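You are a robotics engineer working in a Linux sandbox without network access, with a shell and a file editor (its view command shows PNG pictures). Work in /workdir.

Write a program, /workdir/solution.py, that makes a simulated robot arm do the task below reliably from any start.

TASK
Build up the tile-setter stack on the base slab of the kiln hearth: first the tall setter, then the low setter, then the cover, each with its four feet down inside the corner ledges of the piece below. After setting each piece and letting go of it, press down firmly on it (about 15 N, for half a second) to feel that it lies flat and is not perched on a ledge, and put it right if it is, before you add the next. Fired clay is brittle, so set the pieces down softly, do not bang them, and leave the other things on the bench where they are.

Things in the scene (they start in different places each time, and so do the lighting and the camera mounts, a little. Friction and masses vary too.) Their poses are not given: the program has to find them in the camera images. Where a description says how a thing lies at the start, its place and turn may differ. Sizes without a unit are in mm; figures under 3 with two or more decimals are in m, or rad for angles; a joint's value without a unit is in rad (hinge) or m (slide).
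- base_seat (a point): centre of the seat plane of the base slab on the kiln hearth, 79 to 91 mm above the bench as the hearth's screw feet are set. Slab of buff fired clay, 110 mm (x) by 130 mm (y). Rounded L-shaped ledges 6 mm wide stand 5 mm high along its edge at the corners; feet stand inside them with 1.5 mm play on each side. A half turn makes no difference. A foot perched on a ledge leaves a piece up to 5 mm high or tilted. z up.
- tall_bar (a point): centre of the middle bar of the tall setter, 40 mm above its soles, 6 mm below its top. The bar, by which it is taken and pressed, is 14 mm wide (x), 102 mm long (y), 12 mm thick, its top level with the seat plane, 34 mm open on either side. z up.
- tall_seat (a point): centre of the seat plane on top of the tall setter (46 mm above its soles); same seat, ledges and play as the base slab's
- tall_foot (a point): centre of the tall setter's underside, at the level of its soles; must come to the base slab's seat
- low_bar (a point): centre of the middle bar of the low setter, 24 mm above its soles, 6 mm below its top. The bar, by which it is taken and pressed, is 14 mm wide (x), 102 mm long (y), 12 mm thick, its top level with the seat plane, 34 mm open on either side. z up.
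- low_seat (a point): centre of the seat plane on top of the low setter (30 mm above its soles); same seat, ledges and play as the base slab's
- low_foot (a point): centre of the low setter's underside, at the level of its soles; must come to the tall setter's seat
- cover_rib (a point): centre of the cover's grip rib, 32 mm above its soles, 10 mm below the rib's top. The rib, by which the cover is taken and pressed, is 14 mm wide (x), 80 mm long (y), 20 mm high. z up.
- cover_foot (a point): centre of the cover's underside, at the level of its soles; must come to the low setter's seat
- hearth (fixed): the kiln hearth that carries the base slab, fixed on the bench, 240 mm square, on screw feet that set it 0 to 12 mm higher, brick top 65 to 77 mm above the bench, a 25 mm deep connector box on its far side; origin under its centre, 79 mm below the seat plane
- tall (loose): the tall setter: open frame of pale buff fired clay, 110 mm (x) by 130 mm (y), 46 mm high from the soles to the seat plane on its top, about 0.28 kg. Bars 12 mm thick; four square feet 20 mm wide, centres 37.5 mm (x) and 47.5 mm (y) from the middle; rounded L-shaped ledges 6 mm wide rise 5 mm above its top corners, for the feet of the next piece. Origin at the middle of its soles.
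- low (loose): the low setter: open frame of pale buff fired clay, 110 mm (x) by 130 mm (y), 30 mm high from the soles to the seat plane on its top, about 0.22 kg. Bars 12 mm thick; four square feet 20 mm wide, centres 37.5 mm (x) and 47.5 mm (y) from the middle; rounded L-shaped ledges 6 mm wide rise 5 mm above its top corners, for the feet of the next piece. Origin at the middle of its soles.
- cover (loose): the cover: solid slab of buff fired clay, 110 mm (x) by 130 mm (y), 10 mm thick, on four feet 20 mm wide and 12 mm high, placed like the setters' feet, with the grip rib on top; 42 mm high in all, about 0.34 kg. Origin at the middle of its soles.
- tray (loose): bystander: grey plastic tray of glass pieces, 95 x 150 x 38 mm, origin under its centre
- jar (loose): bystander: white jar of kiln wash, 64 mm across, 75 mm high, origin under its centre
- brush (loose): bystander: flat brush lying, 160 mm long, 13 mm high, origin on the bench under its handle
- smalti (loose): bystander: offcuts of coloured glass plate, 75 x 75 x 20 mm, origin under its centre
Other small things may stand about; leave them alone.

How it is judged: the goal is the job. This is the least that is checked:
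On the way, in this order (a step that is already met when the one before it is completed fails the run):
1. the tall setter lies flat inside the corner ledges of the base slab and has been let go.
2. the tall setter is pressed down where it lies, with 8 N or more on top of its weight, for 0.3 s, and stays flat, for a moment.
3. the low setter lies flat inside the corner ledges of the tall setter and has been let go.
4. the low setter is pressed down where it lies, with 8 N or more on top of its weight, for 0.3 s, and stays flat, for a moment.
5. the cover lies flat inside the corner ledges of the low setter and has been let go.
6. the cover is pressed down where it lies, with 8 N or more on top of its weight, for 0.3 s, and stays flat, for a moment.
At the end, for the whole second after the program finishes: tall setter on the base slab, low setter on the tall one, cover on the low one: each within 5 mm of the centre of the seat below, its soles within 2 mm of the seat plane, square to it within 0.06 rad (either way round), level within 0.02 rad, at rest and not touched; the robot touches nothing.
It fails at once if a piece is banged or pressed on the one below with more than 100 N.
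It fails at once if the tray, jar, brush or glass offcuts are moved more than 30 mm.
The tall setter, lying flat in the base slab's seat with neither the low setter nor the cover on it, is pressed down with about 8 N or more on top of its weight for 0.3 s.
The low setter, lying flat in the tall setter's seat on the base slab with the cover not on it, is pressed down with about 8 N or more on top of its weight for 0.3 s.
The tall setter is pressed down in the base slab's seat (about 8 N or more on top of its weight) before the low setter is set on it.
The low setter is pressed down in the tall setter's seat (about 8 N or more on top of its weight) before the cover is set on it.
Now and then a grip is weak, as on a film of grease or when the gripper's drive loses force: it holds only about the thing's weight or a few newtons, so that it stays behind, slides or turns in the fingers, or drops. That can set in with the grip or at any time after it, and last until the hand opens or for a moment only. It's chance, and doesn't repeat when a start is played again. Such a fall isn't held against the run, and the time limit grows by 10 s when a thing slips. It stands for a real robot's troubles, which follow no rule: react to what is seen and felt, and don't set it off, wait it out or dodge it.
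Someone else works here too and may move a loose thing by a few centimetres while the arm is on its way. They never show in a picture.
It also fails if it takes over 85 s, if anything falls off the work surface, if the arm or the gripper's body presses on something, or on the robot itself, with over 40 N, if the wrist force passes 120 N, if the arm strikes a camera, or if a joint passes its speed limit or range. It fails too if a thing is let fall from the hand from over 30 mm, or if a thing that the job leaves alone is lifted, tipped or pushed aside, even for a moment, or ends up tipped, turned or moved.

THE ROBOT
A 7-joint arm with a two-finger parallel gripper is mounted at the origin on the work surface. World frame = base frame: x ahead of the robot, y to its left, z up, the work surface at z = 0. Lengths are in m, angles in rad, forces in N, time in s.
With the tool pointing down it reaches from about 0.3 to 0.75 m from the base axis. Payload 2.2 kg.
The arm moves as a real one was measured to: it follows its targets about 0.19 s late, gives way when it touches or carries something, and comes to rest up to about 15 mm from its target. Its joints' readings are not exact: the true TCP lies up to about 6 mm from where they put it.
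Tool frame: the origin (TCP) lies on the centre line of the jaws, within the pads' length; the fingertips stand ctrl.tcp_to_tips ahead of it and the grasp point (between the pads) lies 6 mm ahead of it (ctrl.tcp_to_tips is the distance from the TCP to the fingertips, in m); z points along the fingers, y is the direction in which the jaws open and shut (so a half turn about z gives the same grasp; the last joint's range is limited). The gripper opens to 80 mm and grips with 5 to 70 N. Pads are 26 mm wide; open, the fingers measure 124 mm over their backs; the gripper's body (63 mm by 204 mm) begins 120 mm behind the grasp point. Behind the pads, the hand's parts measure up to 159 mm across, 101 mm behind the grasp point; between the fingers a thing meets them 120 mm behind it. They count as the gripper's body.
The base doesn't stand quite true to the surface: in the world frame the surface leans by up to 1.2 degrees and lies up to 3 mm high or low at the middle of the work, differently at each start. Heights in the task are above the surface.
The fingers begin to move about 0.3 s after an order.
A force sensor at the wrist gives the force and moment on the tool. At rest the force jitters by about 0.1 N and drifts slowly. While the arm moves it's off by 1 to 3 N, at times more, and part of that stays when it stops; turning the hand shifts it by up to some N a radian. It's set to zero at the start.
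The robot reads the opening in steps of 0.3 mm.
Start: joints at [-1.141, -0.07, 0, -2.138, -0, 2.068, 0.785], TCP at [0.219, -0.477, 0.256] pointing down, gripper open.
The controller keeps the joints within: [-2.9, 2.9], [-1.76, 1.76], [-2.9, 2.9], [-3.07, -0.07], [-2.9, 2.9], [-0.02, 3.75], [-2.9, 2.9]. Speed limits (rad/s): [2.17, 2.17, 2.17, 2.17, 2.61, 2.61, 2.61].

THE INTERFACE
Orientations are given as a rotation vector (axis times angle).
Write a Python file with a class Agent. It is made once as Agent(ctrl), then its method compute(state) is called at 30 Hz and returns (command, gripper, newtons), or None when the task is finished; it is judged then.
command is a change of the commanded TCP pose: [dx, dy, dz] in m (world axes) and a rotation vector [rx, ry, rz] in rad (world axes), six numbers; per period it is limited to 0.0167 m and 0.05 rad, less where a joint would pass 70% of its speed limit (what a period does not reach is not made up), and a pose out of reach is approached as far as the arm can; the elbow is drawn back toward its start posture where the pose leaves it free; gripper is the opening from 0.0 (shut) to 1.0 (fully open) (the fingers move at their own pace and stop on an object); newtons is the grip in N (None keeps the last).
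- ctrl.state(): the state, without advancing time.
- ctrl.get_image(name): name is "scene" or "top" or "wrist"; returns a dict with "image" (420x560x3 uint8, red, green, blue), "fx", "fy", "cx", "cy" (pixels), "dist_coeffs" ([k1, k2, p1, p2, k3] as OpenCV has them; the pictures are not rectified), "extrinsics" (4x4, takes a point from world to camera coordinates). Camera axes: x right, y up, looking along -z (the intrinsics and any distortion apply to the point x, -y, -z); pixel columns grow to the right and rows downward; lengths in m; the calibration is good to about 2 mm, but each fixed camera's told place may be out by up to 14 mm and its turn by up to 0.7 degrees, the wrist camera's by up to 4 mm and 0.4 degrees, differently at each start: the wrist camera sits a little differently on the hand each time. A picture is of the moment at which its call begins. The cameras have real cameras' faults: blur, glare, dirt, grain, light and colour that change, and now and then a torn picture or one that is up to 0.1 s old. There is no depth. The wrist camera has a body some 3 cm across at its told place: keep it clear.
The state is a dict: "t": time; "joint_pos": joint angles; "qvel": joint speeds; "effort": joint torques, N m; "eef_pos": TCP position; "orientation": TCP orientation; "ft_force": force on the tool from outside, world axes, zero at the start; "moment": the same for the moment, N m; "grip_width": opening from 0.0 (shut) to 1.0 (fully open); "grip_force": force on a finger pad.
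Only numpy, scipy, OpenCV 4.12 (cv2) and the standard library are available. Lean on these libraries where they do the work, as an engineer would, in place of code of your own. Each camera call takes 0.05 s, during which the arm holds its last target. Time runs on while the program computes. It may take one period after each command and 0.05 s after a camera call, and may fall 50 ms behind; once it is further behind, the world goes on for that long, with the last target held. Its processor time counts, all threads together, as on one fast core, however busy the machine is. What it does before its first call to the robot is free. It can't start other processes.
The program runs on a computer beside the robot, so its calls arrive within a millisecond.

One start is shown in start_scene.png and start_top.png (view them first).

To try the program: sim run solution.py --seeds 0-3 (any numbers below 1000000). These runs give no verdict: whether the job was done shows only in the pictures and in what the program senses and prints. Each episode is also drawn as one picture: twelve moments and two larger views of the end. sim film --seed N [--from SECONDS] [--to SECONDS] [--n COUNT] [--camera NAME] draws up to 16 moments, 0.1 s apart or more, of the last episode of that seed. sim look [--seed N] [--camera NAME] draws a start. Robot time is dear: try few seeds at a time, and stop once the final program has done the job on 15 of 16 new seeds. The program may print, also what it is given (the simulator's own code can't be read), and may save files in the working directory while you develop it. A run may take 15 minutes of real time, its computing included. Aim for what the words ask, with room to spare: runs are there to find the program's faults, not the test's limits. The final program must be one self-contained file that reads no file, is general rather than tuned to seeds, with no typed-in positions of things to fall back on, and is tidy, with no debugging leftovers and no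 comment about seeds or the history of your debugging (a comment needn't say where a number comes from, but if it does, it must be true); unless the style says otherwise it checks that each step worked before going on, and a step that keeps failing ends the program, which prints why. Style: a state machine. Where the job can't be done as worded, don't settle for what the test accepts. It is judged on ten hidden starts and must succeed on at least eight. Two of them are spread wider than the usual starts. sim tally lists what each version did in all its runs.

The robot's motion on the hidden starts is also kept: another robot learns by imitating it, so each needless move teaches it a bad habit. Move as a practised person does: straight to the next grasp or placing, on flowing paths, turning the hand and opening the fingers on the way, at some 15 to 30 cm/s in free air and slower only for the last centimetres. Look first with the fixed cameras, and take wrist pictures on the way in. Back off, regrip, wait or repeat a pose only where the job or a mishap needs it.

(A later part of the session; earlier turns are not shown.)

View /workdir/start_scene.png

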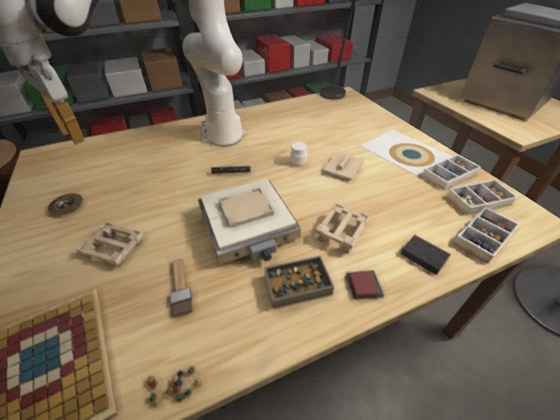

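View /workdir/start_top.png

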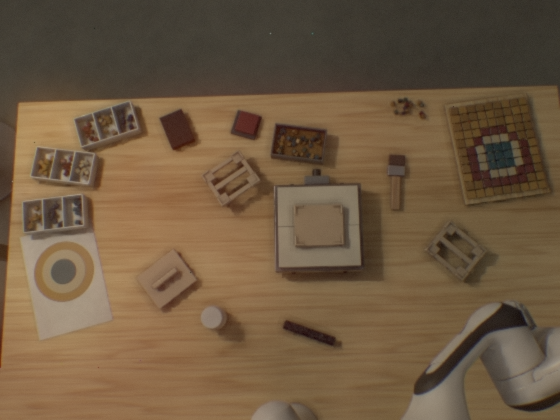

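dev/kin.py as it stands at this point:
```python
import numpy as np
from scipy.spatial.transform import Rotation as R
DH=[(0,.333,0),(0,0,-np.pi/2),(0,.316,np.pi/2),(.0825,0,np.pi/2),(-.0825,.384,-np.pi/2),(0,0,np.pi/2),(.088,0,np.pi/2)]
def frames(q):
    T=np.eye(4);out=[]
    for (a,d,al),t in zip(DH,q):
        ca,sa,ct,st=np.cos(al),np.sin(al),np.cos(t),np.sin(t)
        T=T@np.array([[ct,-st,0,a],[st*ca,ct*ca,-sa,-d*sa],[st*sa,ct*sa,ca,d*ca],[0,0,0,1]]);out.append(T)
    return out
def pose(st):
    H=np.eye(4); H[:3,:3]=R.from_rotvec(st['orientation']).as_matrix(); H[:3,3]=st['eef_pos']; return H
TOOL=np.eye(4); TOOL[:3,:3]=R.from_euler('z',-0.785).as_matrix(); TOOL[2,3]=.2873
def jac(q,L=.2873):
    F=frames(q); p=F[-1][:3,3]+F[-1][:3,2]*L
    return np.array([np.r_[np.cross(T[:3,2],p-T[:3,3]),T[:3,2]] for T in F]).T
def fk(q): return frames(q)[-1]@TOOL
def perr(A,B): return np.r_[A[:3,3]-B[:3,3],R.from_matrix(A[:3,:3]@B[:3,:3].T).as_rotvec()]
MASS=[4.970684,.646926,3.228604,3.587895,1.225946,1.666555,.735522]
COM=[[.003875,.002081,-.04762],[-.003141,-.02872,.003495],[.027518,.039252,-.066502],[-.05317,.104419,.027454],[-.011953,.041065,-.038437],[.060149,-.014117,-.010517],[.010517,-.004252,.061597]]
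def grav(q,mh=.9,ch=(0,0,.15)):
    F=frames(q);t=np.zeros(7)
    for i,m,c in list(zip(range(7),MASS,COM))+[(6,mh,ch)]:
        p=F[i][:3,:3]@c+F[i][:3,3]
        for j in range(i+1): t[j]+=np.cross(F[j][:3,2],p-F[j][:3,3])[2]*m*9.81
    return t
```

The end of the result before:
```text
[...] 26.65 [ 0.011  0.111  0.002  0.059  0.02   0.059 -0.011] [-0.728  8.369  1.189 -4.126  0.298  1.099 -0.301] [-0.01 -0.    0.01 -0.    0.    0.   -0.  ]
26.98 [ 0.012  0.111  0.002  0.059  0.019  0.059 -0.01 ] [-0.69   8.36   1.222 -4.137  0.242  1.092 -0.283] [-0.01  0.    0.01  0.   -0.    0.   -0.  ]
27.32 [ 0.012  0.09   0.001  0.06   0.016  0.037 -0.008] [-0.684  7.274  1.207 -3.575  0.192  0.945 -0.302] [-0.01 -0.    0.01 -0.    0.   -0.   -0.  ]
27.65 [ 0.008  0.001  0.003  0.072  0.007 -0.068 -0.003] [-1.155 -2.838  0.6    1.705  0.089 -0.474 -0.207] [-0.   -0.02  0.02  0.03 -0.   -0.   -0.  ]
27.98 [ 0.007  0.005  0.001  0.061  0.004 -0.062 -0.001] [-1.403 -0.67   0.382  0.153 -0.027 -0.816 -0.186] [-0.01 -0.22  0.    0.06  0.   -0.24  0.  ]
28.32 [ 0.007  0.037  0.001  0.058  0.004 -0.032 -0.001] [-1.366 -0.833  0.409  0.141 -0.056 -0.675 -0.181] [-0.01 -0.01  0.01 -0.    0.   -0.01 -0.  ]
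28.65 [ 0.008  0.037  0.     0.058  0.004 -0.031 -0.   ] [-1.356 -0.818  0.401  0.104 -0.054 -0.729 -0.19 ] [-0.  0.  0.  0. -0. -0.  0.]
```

```bash
cd /workdir/dev; cat > d.py <<'E'
from kin import *
import pickle
from scipy.optimize import least_squares
np.set_printoptions(precision=3,suppress=True,linewidth=200)
log,ims=pickle.load(open('data/p1.pkl','rb'))
t=np.array([l[0]['t'] for l in log]);Q=np.array([l[0]['joint_pos'] for l in log]);V=np.array([l[0]['qvel'] for l in log]);E=np.array([l[0]['effort'] for l in log])
P=np.array([l[1] for l in log]); d=np.diff(np.vstack([log[0][0]['eef_pos'],P]),axis=0); n=np.linalg.norm(d,axis=1,keepdims=True)
print('lost',(d-d*np.minimum(1,.0167/(n+1e-12))).sum(0), (d-np.clip(d,-.0167,.0167)).sum(0))
P=log[0][0]['eef_pos']+np.cumsum(d*np.minimum(1,.0167/(n+1e-12)),0)
QD=[];q=Q[0].copy();idx=[0,1,3,4,5,6]
for i,l in enumerate(log):
    H=np.eye(4);H[:3,:3]=(R.from_euler('z',l[2])*R.from_euler('x',np.pi)).as_matrix();H[:3,3]=P[i]
    q=q.copy();q[2]=Q[min(i+6,len(Q)-1),2]
    for _ in range(4): q[idx]+=np.linalg.solve(jac(q)[:,idx],perr(H,fk(q)))
    QD.append(q)
QD=np.array(QD)
G=np.array([grav(q) for q in Q])
for L in (.107,.2873):
  J=np.array([jac(q,L) for q in Q])
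  for dl in (1,2,3,4,5):
    A=[];b=[]
    for i in range(60,len(t)):
        e=QD[i-dl]-Q[i];v=V[i];Jl=J[i][:3];Jr=J[i][3:]
        A.append(np.c_[np.diag(e),-np.diag(v),Jl.T@Jl@e,Jr.T@Jr@e,-Jl.T@Jl@v,-Jr.T@Jr@v,np.eye(7),G[i]-grav(Q[i],0),grav(Q[i],0)]);b.append(E[i]-G[i])
    A=np.vstack(A);b=np.concatenate(b);x=np.linalg.lstsq(A,b,rcond=None)[0]
    print(L,dl,(A@x-b).reshape(-1,7).std(0),'\n   ',x.round(1))
E
python3 d.py
```

```text
lost [ 0.016  0.004 -0.003] [0.011 0.    0.   ]
0.107 1 [0.543 0.812 0.681 0.513 0.213 0.155 0.145] 
    [-13.6  25.3 -45.    8.7  30.5  21.8   6.6  -6.2   5.8 -11.2   1.6   2.1   3.4   1.3 317.3  10.   57.    1.9  -0.5   4.   -0.2  -4.5   0.3  -1.3  -0.1   2.2  -0.2]
0.107 2 [0.493 0.504 0.606 0.342 0.184 0.084 0.093] 
    [  3.3  24.5 -29.4  13.5  30.2  24.    8.5  -3.4   5.6  -8.    2.9   1.5   3.2   1.4 371.7  12.   55.    1.9  -0.5   1.5  -0.2  -1.9   0.2  -0.6  -0.    1.   -0.1]
0.107 3 [0.466 0.235 0.544 0.202 0.178 0.029 0.053] 
    [ 25.5  24.1  27.3  18.1  29.5  25.6   9.3  -1.1   5.3  -1.6   3.9   0.4   2.8   1.2 416.1  13.1  48.1   1.7  -0.5  -1.1  -0.2   0.6   0.1   0.1  -0.   -0.3   0. ]
0.107 4 [0.491 0.304 0.519 0.239 0.195 0.044 0.067] 
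    [ 41.7  24.5 147.6  20.5  28.7  26.3   9.   -0.7   5.    5.4   4.   -1.    2.    0.9 442.9  13.1  36.8   1.3  -0.4  -3.1  -0.1   2.8   0.1   0.8  -0.   -1.4   0.1]
0.107 5 [0.548 0.566 0.549 0.391 0.223 0.082 0.097] 
    [ 43.6  25.  210.3  19.9  27.7  26.3   8.3  -2.1   4.5   2.3   3.3  -2.6   1.1   0.5 452.   12.6  23.1   0.8  -0.4  -4.3  -0.1   4.1   0.    1.2  -0.   -2.1   0.2]
0.2873 1 [0.556 0.763 0.764 0.62  0.247 0.316 0.162] 
    [ 12.6  40.1 -16.8   2.3  26.8  21.    7.1  -1.    8.4  -6.1   0.5   4.2   3.5   1.6 269.1   8.4  47.5   1.3  -0.8   6.   -0.6  -6.6   0.3  -1.9  -0.    3.1  -0.3]
0.2873 2 [0.517 0.464 0.719 0.511 0.213 0.336 0.125] 
    [ 39.5  42.6  15.3   5.8  25.9  22.8   9.4   2.4   8.2  -1.5   1.7   3.2   3.3   1.7 307.3   9.3  44.5   1.2  -0.8   4.1  -0.6  -4.7   0.2  -1.4  -0.    2.1  -0.2]
0.2873 3 [0.497 0.236 0.686 0.454 0.202 0.366 0.106] 
    [ 71.6  44.9  94.1   9.   24.7  24.   10.6   4.8   7.7   5.7   2.7   1.7   2.8   1.6 336.2   9.6  37.8   0.9  -0.8   2.3  -0.6  -2.8   0.2  -0.8   0.    1.2  -0.1]
0.2873 4 [0.52  0.343 0.68  0.487 0.216 0.39  0.111] 
    [ 94.6  46.9 235.9  10.6  23.3  24.3  10.5   4.3   6.9  12.    2.9  -0.1   2.    1.2 351.9   9.5  28.1   0.6  -0.8   0.8  -0.6  -1.3   0.2  -0.3   0.    0.4  -0. ]
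0.2873 5 [0.574 0.595 0.71  0.579 0.244 0.402 0.125] 
    [ 99.4  47.9 283.9  10.   21.9  24.1   9.8   1.3   5.6   5.5   2.5  -1.8   1.2   0.8 355.2   9.2  16.9   0.3  -0.8   0.   -0.6  -0.3   0.1  -0.   -0.   -0.2   0. ]
```

```bash
cd /workdir/dev; cat > e.py <<'E'
import pickle,numpy as np,cv2
log,ims=pickle.load(open('data/p1.pkl','rb'))
def z(i,x,y,w=210,h=160): return cv2.resize(ims[i][3]['image'][y:y+h,x:x+w,::-1],None,fx=4,fy=4,interpolation=cv2.INTER_CUBIC)
cv2.imwrite('z.png',np.vstack([np.hstack([z(1,115,105),z(8,120,105)]),np.hstack([z(10,180,20,)*1,z(5,350,0)]),np.hstack([z(5,140,130),z(9,350,0)])]))
E
python3 e.py
```

View /workdir/dev/z.png

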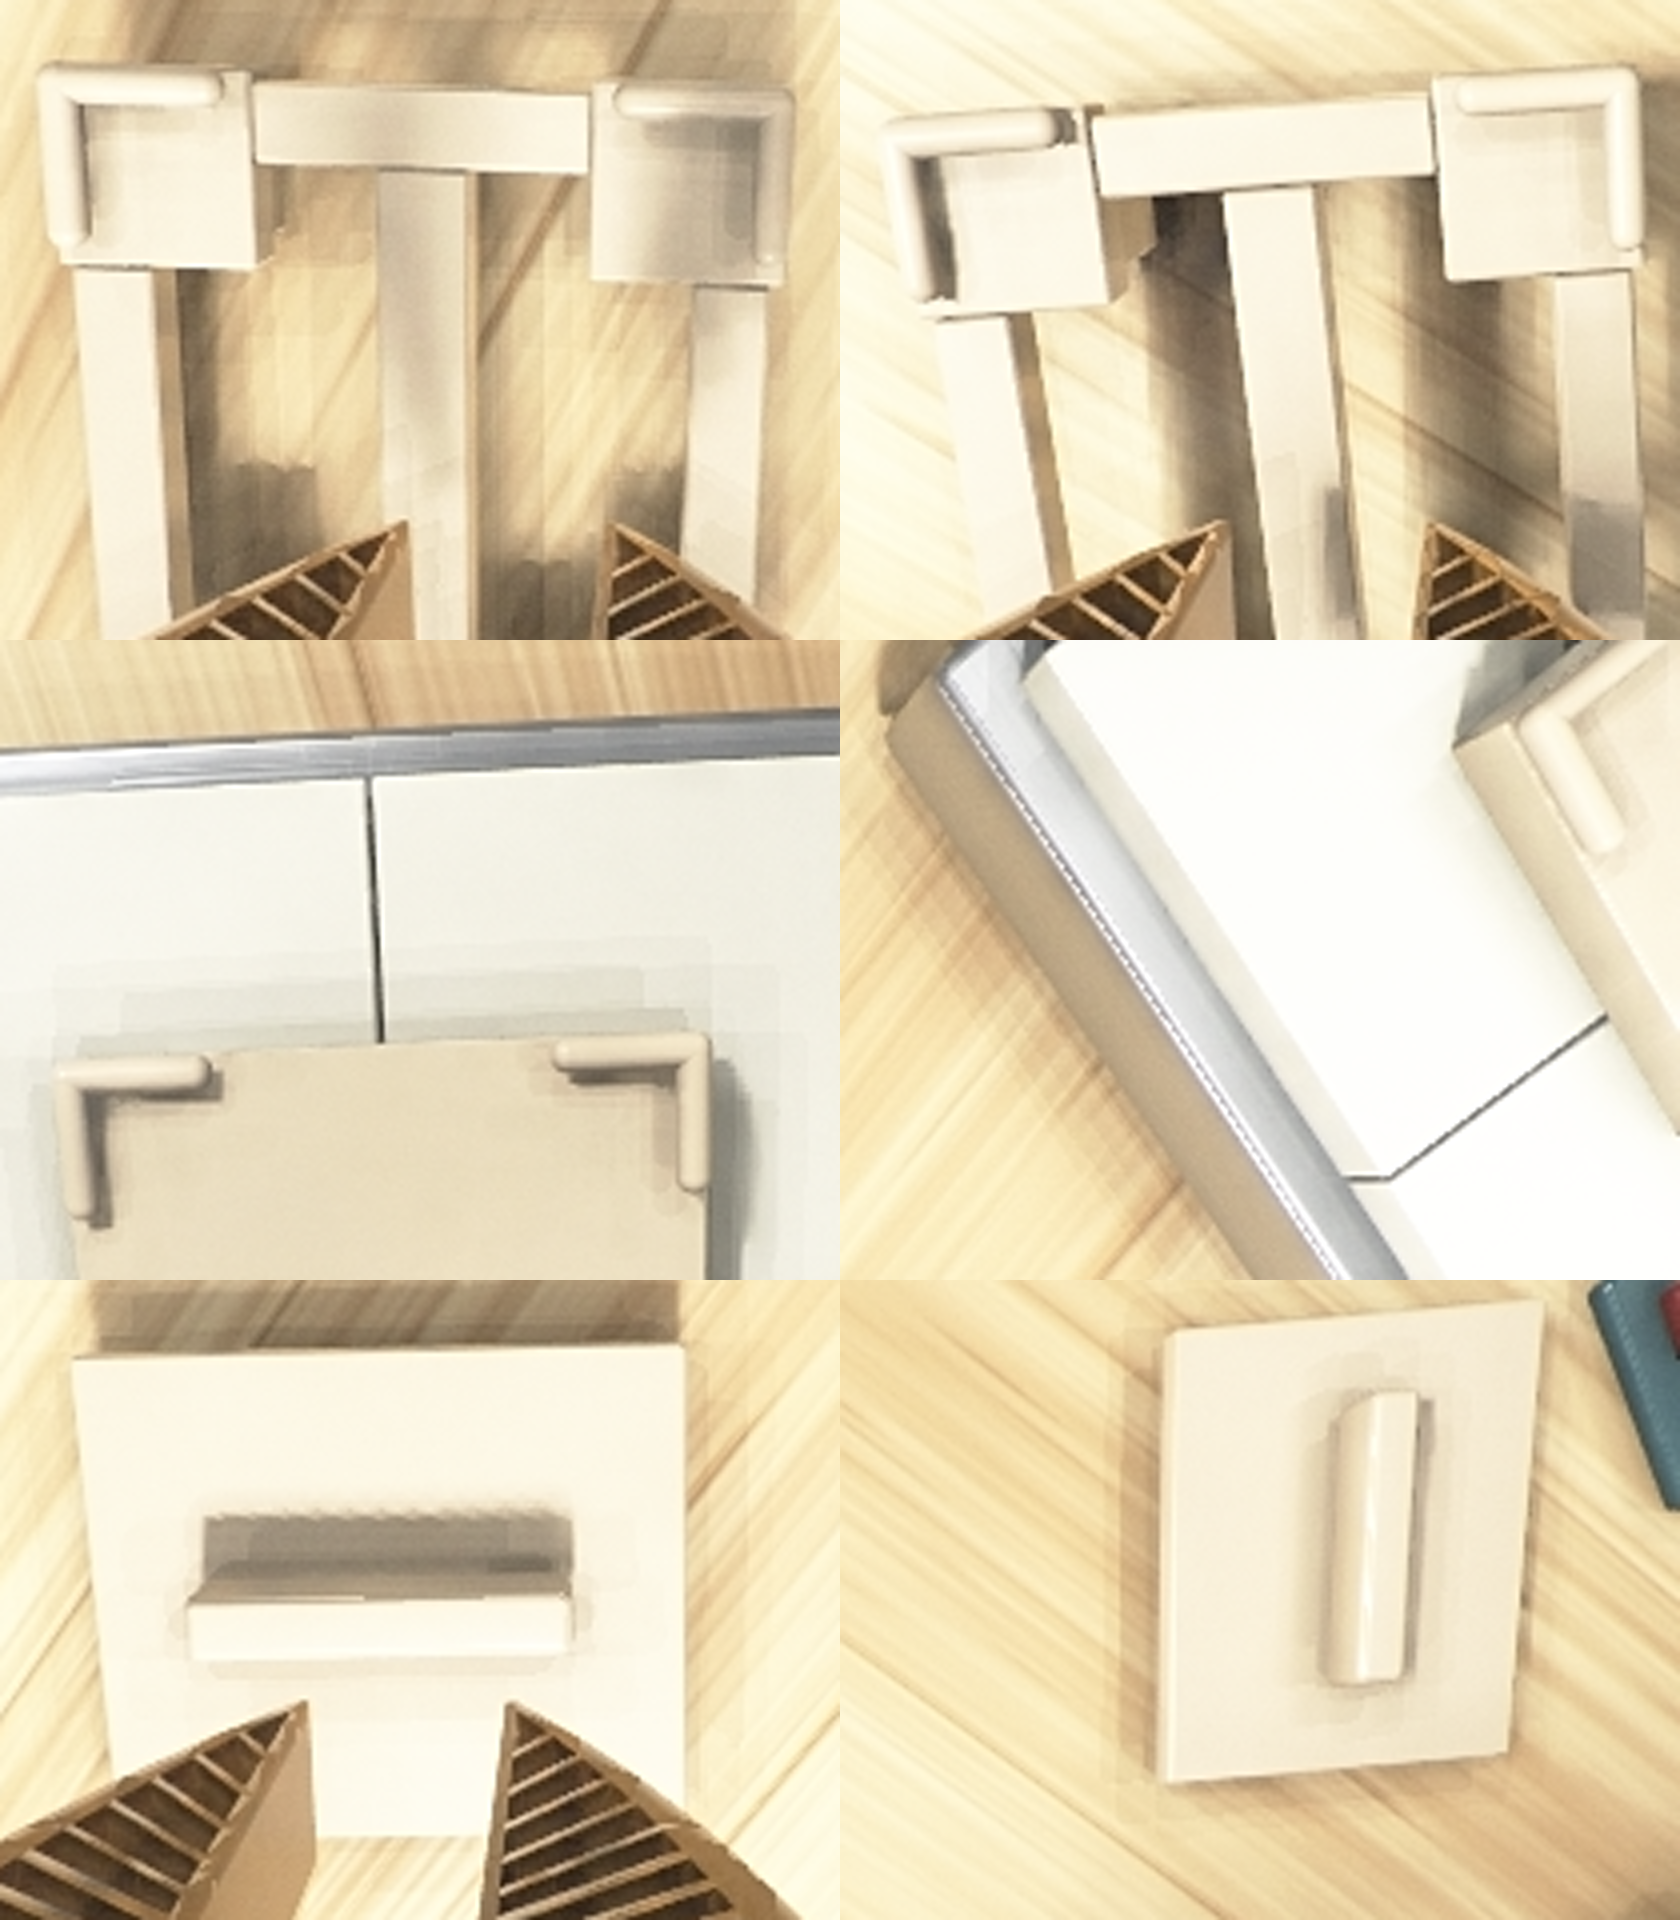

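```bash
cd /workdir/dev; cat > vis.py <<'E'
import itertools

import cv2
import numpy as np
from scipy.spatial.transform import Rotation

cv2.setNumThreads(1)
MM = 1e-3


# ---------------------------------------------------------------- poses

def pose(position=(0, 0, 0), rotvec=(0, 0, 0)):
    T = np.eye(4)
    T[:3, :3] = cv2.Rodrigues(np.array(rotvec, float))[0]
    T[:3, 3] = position
    return T


def inverse(T):
    return np.linalg.inv(T)


def moved(T, twist):
    """T shifted, and turned about its own origin, by a twist in world axes."""
    out = pose(T[:3, 3] + twist[:3], twist[3:])
    out[:3, :3] = out[:3, :3] @ T[:3, :3]
    return out


def difference(A, B):
    """The twist that moves B to A."""
    turn = Rotation.from_matrix(A[:3, :3] @ B[:3, :3].T).as_rotvec()
    return np.r_[A[:3, 3] - B[:3, 3], turn]


def apply(T, points):
    return points @ T[:3, :3].T + T[:3, 3]


def yaw_of(T):
    return np.arctan2(T[1, 0], T[0, 0])


def spread(xy, z, tilt, yaw):
    """Covariance of a pose from standard deviations in mm and degrees."""
    return np.diag(np.r_[np.array([xy, xy, z]) * MM, np.radians([tilt, tilt, yaw])] ** 2)


# ---------------------------------------------------------------- shapes

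def mirrored(x, y, z):
    """A box given by its ranges in mm, with its mirror images in x and y."""
    return sorted({(tuple(sorted(np.multiply(sx, x))), tuple(sorted(np.multiply(sy, y))), z)
                   for sx in (1, -1) for sy in (1, -1)})


class Shape:
    """A union of boxes, with points sampled along its outer edges.

    Blinds are boxes that hide edges but give no usable ones themselves.
    """

    def __init__(self, boxes, blinds=(), lines=(), step=5.0):
        solid = np.array(boxes, float)
        everything = np.array(list(boxes) + list(blinds), float)
        points, along = [], []
        for box, axis in itertools.product(solid, range(3)):
            a, b = [k for k in range(3) if k != axis]
            count = max(1, round((box[axis, 1] - box[axis, 0]) / step))
            stations = np.interp((np.arange(count) + 0.5) / count, [0, 1], box[axis])
            for i, j in itertools.product((0, 1), repeat=2):
                p = np.empty((count, 3))
                p[:, axis], p[:, a], p[:, b] = stations, box[a, i], box[b, j]
                out_a, out_b = np.eye(3)[a] * (2 * i - 1), np.eye(3)[b] * (2 * j - 1)
                convex = np.ones(count, bool)
                for probe in (out_a + out_b, out_a - out_b, out_b - out_a):
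                    q = (p + 0.2 * probe)[:, None]
                    inside = (q > everything[..., 0]) & (q < everything[..., 1])
                    convex &= ~inside.all(2).any(1)
                points.append(p[convex] - BEVEL * (out_a + out_b))
                along.append(np.tile(np.eye(3)[axis], (convex.sum(), 1)))
        self.points = np.vstack(points) * MM
        self.along = np.vstack(along)
        self.low = ((everything[..., 0] + BEVEL + 0.05) * MM).astype(np.float32)
        self.high = ((everything[..., 1] - BEVEL - 0.05) * MM).astype(np.float32)

    def hides(self, T, eye, points):
        """Which of the points this shape, at pose T, hides from the eye."""
        to_shape = inverse(T)
        eye = apply(to_shape, eye).astype(np.float32)
        rays = apply(to_shape, points).astype(np.float32) - eye
        rays[rays == 0] = 1e-9
        enter, leave = 0.0, 1.0
        for k in range(3):
            t0 = (self.low[:, k, None] - eye[k]) / rays[:, k]
            t1 = (self.high[:, k, None] - eye[k]) / rays[:, k]
            enter = np.maximum(enter, np.minimum(t0, t1))
            leave = np.minimum(leave, np.maximum(t0, t1))
        return (enter < leave).any(0)


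BEVEL = 0.2


def ledges(z):
    return mirrored((48.5, 55.5), (38, 65.5), (z, z + 4)) + mirrored((28, 55.5), (58.5, 65.5), (z, z + 4))


def feet(top):
    return mirrored((27.5, 47.5), (37.5, 57.5), (0, top))


def setter(height):
    z = (height - 12, height)
    return Shape(mirrored((24, 55), (34, 65), z) + mirrored((41, 53), (-34, 34), z)
                 + mirrored((-24, 24), (51, 63), z) + [((-7, 7), (-51, 51), z)] + feet(z[0]),
                 ledges(height))


TALL, LOW = setter(46), setter(30)
COVER = Shape([((-55, 55), (-65, 65), (12, 22)), ((-7, 7), (-40, 40), (22, 42))] + feet(12))
HEARTH = Shape([((-55, 55), (-65, 65), (-14, 0)), ((-112, 112), (-112, 112), (-26, -14)),
                ((-120, 120), (-120, 120), (-70, -26))], ledges(0), step=7)


# ---------------------------------------------------------------- pictures

class View:
    """A picture with its calibration."""

    def __init__(self, shot, mask=None):
        self.K = np.array([[shot["fx"], 0, shot["cx"]], [0, shot["fy"], shot["cy"]], [0, 0, 1]])
        self.dist = np.asarray(shot["dist_coeffs"], float)
        self.place(inverse(np.diag([1, -1, -1, 1]) @ shot["extrinsics"]))
        self.rgb = shot["image"]
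        r, g, b = cv2.split(cv2.log(self.rgb.astype(np.float32) + 20))
        self.colour = cv2.merge([(r + g + b) / 3, 2.0 * (r - g), 1.5 * (g - b)])
        self.mask = np.ones(self.rgb.shape[:2], np.uint8) if mask is None else mask

    def place(self, camera):
        self.camera, self.to_camera, self.eye = camera, inverse(camera), camera[:3, 3]

    def project(self, points):
        """Pixels of world points (the lens model of cv2.projectPoints, without its Jacobian)."""
        p = apply(self.to_camera, points)
        xy = np.clip(p[..., :2] / np.maximum(p[..., 2:], 1e-3), -1.1, 1.1)
        x, y = xy[..., 0], xy[..., 1]
        k1, k2, p1, p2, k3 = self.dist
        r2 = x * x + y * y
        radial = 1 + r2 * (k1 + r2 * (k2 + r2 * k3))
        u = x * radial + 2 * p1 * x * y + p2 * (r2 + 2 * x * x)
        v = y * radial + 2 * p2 * x * y + p1 * (r2 + 2 * y * y)
        return np.stack([u * self.K[0, 0] + self.K[0, 2], v * self.K[1, 1] + self.K[1, 2]], -1)

    def sample(self, image, pixels, mode=cv2.INTER_LINEAR):
        return cv2.remap(image, pixels.astype(np.float32), None, mode)

    def sees(self, pixels):
        return self.sample(self.mask, pixels[None], cv2.INTER_NEAREST)[0] > 0


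class Edges:
    """The edge strength a view shows across each visible edge point of a posed shape."""

    def __init__(self, view, shape, T, reach, others=()):
        points, along = apply(T, shape.points), shape.along @ T[:3, :3].T
        pixels = view.project(points)
        tangent = view.project(points + MM * along) - pixels
        length = np.linalg.norm(tangent, axis=1)
        scale = view.K[0, 0] / np.linalg.norm(points - view.eye, axis=1)
        keep = np.flatnonzero(view.sees(pixels) & (length > 0.4 * MM * scale))
        for other, place in [(shape, T), *others]:
            keep = keep[~other.hides(place, view.eye, points[keep])]
        self.count = len(keep)
        self.keep = keep
        if self.count < 12:
            return
        points, pixels, tangent = points[keep], pixels[keep], tangent[keep]
        normal = tangent[:, ::-1] * [1, -1] / length[keep, None]
        self.scale = np.median(scale[keep])
        self.pixels, self.normal = pixels, normal

        # How far each point moves across its edge, in pixels, for a twist of the shape.
        shifts = view.project(points[:, None] + 1e-4 * np.eye(3)) - pixels[:, None]
        push = np.einsum("nki,ni->nk", shifts, normal) / 1e-4
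        self.jacobian = np.hstack([push, np.cross(points - T[:3, 3], push)])

        half = int(2 * (reach * self.scale + 3))
        self.offsets = np.arange(-half, half + 1) * 0.5
        across = pixels[:, None] + normal[:, None] * self.offsets[:, None]
        profile = sum(view.sample(view.colour, across + s * tangent[:, None]) for s in (-1.7, 0, 1.7)) / 3
        slope = np.zeros(profile.shape[:2], np.float32)
        slope[:, 2:-2] = np.linalg.norm(profile[:, 3:-1] + profile[:, 4:] - profile[:, 1:-3] - profile[:, :-4], axis=2) / 3
        slope *= view.sample(view.mask, across, cv2.INTER_NEAREST)
        self.strength = slope / (slope + 0.03)
        left, mid, right = slope[:, :-2], slope[:, 1:-1], slope[:, 2:]
        crest = (mid > left) & (mid >= right)
        self.peak = np.where(crest, self.strength[:, 1:-1], 0)
        self.peak_at = self.offsets[1:-1] + 0.25 * (left - right) / np.where(crest, left - 2 * mid + right, -1)

    def score(self, twists):
        """Mean edge strength under the points for each twist."""
        index = np.rint(2 * (twists @ self.jacobian.T - self.offsets[0])).astype(int)
        index = index.clip(0, len(self.offsets) - 1) + np.arange(self.count) * len(self.offsets)
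        return self.strength.ravel()[index].mean(1)

    def match(self, twist, width):
        """For each point, the offset of the edge that best suits the twist, and its weight."""
        miss = (self.peak_at - (self.jacobian @ twist)[:, None]) / width
        merit = self.peak ** 2 / (1 + miss ** 2) ** 2
        best = np.arange(self.count), merit.argmax(1)
        return self.peak_at[best], merit[best]


class Fit:
    def __init__(self, T, cov, support=0.0, count=0):
        self.T, self.cov, self.support, self.count = T, cov, support, count


def fit_shape(view, shape, T, cov, others=(), reach=0.0):
    """Refine a pose with prior covariance cov; reach (m) is the range of a first search."""
    estimate = T
    if reach:
        edges = Edges(view, shape, T, 1.5 * reach, others)
        if edges.count < 12:
            return Fit(T, cov)
        steps = np.linspace(-reach, reach, 2 * int(reach * edges.scale / 1.5) + 3)
        turns = np.linspace(-1, 1, 5) * min(2 * np.sqrt(cov[5, 5]), 8 * reach)
        grid = np.array([(x, y, 0, 0, 0, a) for x in steps for y in steps for a in turns])
        estimate = moved(T, grid[edges.score(grid).argmax()])
    prior = inverse(cov)
    for widths in ((3.0, 2.5, 2.0, 1.5), (1.5, 1.0, 1.0, 1.0)):
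        edges = Edges(view, shape, estimate, 3 * MM, others)
        if edges.count < 12:
            return Fit(T, cov)
        twist, back = np.zeros(6), difference(T, estimate)
        for width in widths:
            offset, weight = edges.match(twist, width)
            weighted = edges.jacobian.T * weight / PIXEL_NOISE ** 2
            information = prior + weighted @ edges.jacobian
            twist = np.linalg.solve(information, weighted @ offset + prior @ back)
        estimate = moved(estimate, twist)
    offset, weight = edges.match(twist, 1.0)
    f = Fit(estimate, inverse(information), float(np.sqrt(weight).mean()), edges.count)
    f.edges, f.res, f.w = edges, offset - edges.jacobian @ twist, weight
    return f


PIXEL_NOISE = 1.5
E
cat > show.py <<'E'
from vis import *
def overlay(view,items,zoom=3,pad=25,box=None):
    im=cv2.resize(view.rgb[:,:,::-1],None,fx=zoom,fy=zoom,interpolation=cv2.INTER_CUBIC); P=[]
    for shape,T,oth in items:
        e=Edges(view,shape,T,.003,oth)
        if e.count<12: continue
        o,w=e.match(np.zeros(6),1.0)
        for p,ww in zip(e.pixels,w): cv2.circle(im,tuple(np.rint(((p+.5)*zoom-.5)*8).astype(int)),10,(0,160,0) if ww>.15 else (0,0,255),-1,cv2.LINE_AA,3)
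        P.append(e.pixels)
    if not P or pad is None: return im
    P=np.vstack(P);a=np.maximum(P.min(0)-pad,0).astype(int)*zoom;b=(P.max(0)+pad).astype(int)*zoom
    return im[a[1]:b[1],a[0]:b[0]]
def sheet(ims,name,cols=3,size=(660,560)):
    out=[]
    for im in ims:
        s=min(size[0]/im.shape[1],size[1]/im.shape[0]); im=cv2.resize(im,None,fx=s,fy=s,interpolation=cv2.INTER_AREA)[:size[1],:size[0]]
        c=np.zeros((size[1],size[0],3),np.uint8);c[:im.shape[0],:im.shape[1]]=im;out.append(c)
    while len(out)%cols: out.append(out[0]*0)
    cv2.imwrite(name,np.vstack([np.hstack(out[i:i+cols]) for i in range(0,len(out),cols)]))
E
cat > f.py <<'E'
from show import *
import pickle,time
np.set_printoptions(precision=2,suppress=True,linewidth=200)
log,ims=pickle.load(open('data/p1.pkl','rb'))
def fmask(w):
    m=np.ones((420,560),np.uint8); d=w*74
    cv2.fillPoly(m,[np.int32([(245-d,228),(248-d*.9,280),(205-d*1.7,420),(0,420),(0,340),(60,290),(160-d,262)]),np.int32([(237+d,228),(325+d*1.2,270),(360+d*1.5,305),(390+d*1.7,420),(185+d*2,420)])],0);return m
I=[]
init={'low':(LOW,pose([.577,-.393,0],[0,0,.51])),'h':(HEARTH,pose([.548,-.065,.083],[0,0,-.22])),'cover':(COVER,pose([.689,.202,0],[0,0,-.9])),'tall':(TALL,pose([.425,.359,0],[0,0,-.9]))}
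init['shut']=init['tall']
for i in (0,1,3,4,10,5,9,7,8):
    tag,cam,st,shot=ims[i]; t0=time.time(); v=View(shot,fmask(st['grip_width'])); sh,T=init[tag]
    f=fit_shape(v,sh,T,spread(15,6,1,5),reach=.02); dt=time.time()-t0
    f=fit_shape(v,sh,f.T,spread(15,10,3,5))
    print(tag,f.T[:3,3]*1e3,np.degrees(f.T[:2,2]),'%.2f'%np.degrees(yaw_of(f.T)),'sup %.2f'%f.support,f.count,np.sqrt(np.diag(f.cov))*[1e3,1e3,1e3,57,57,57],'%.3f'%dt)
    I.append(overlay(v,[(sh,f.T,())]))
sheet(I,'o.png')
E
python3 f.py
```

View /workdir/dev/o.png

```text
low [ 571.28 -394.94    3.14] [-0.22 -0.62] 27.56 sup 0.74 238 [0.51 0.59 1.21 1.17 1.16 0.31] 0.188
low [ 571.13 -394.9     3.01] [ 0.16 -0.53] 27.74 sup 0.66 174 [0.3  0.53 0.74 0.99 0.72 0.31] 0.187
h [548.65 -61.26  78.85] [ 1.26 -0.43] -13.52 sup 0.62 210 [0.65 0.38 0.63 0.47 0.66 0.16] 0.069
h [547.46 -60.99  85.43] [ 2.24 -1.34] -13.10 sup 0.58 186 [0.5  0.31 0.57 0.42 0.44 0.15] 0.079
h [549.   -69.24  80.88] [0.65 0.4 ] -12.84 sup 0.58 214 [0.4  0.32 0.35 0.31 0.34 0.12] 0.073
cover [678.96 207.49   8.92] [ 0.63 -0.5 ] -51.28 sup 0.69 132 [0.4  0.48 1.27 1.13 1.29 0.3 ] 0.046
shut [407.52 356.21   9.85] [-0.08  0.07] -51.87 sup 0.72 247 [0.86 0.68 1.83 0.99 1.06 0.35] 0.046
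tall [414.55 344.41   1.07] [0.97 2.08] -51.77 sup 0.51 211 [0.78 0.66 1.65 0.93 0.98 0.36] 0.048
tall [414.66 346.94   1.61] [ 2.48 -2.4 ] -52.17 sup 0.43 189 [0.9  0.72 1.45 0.96 1.15 0.32] 0.179
```

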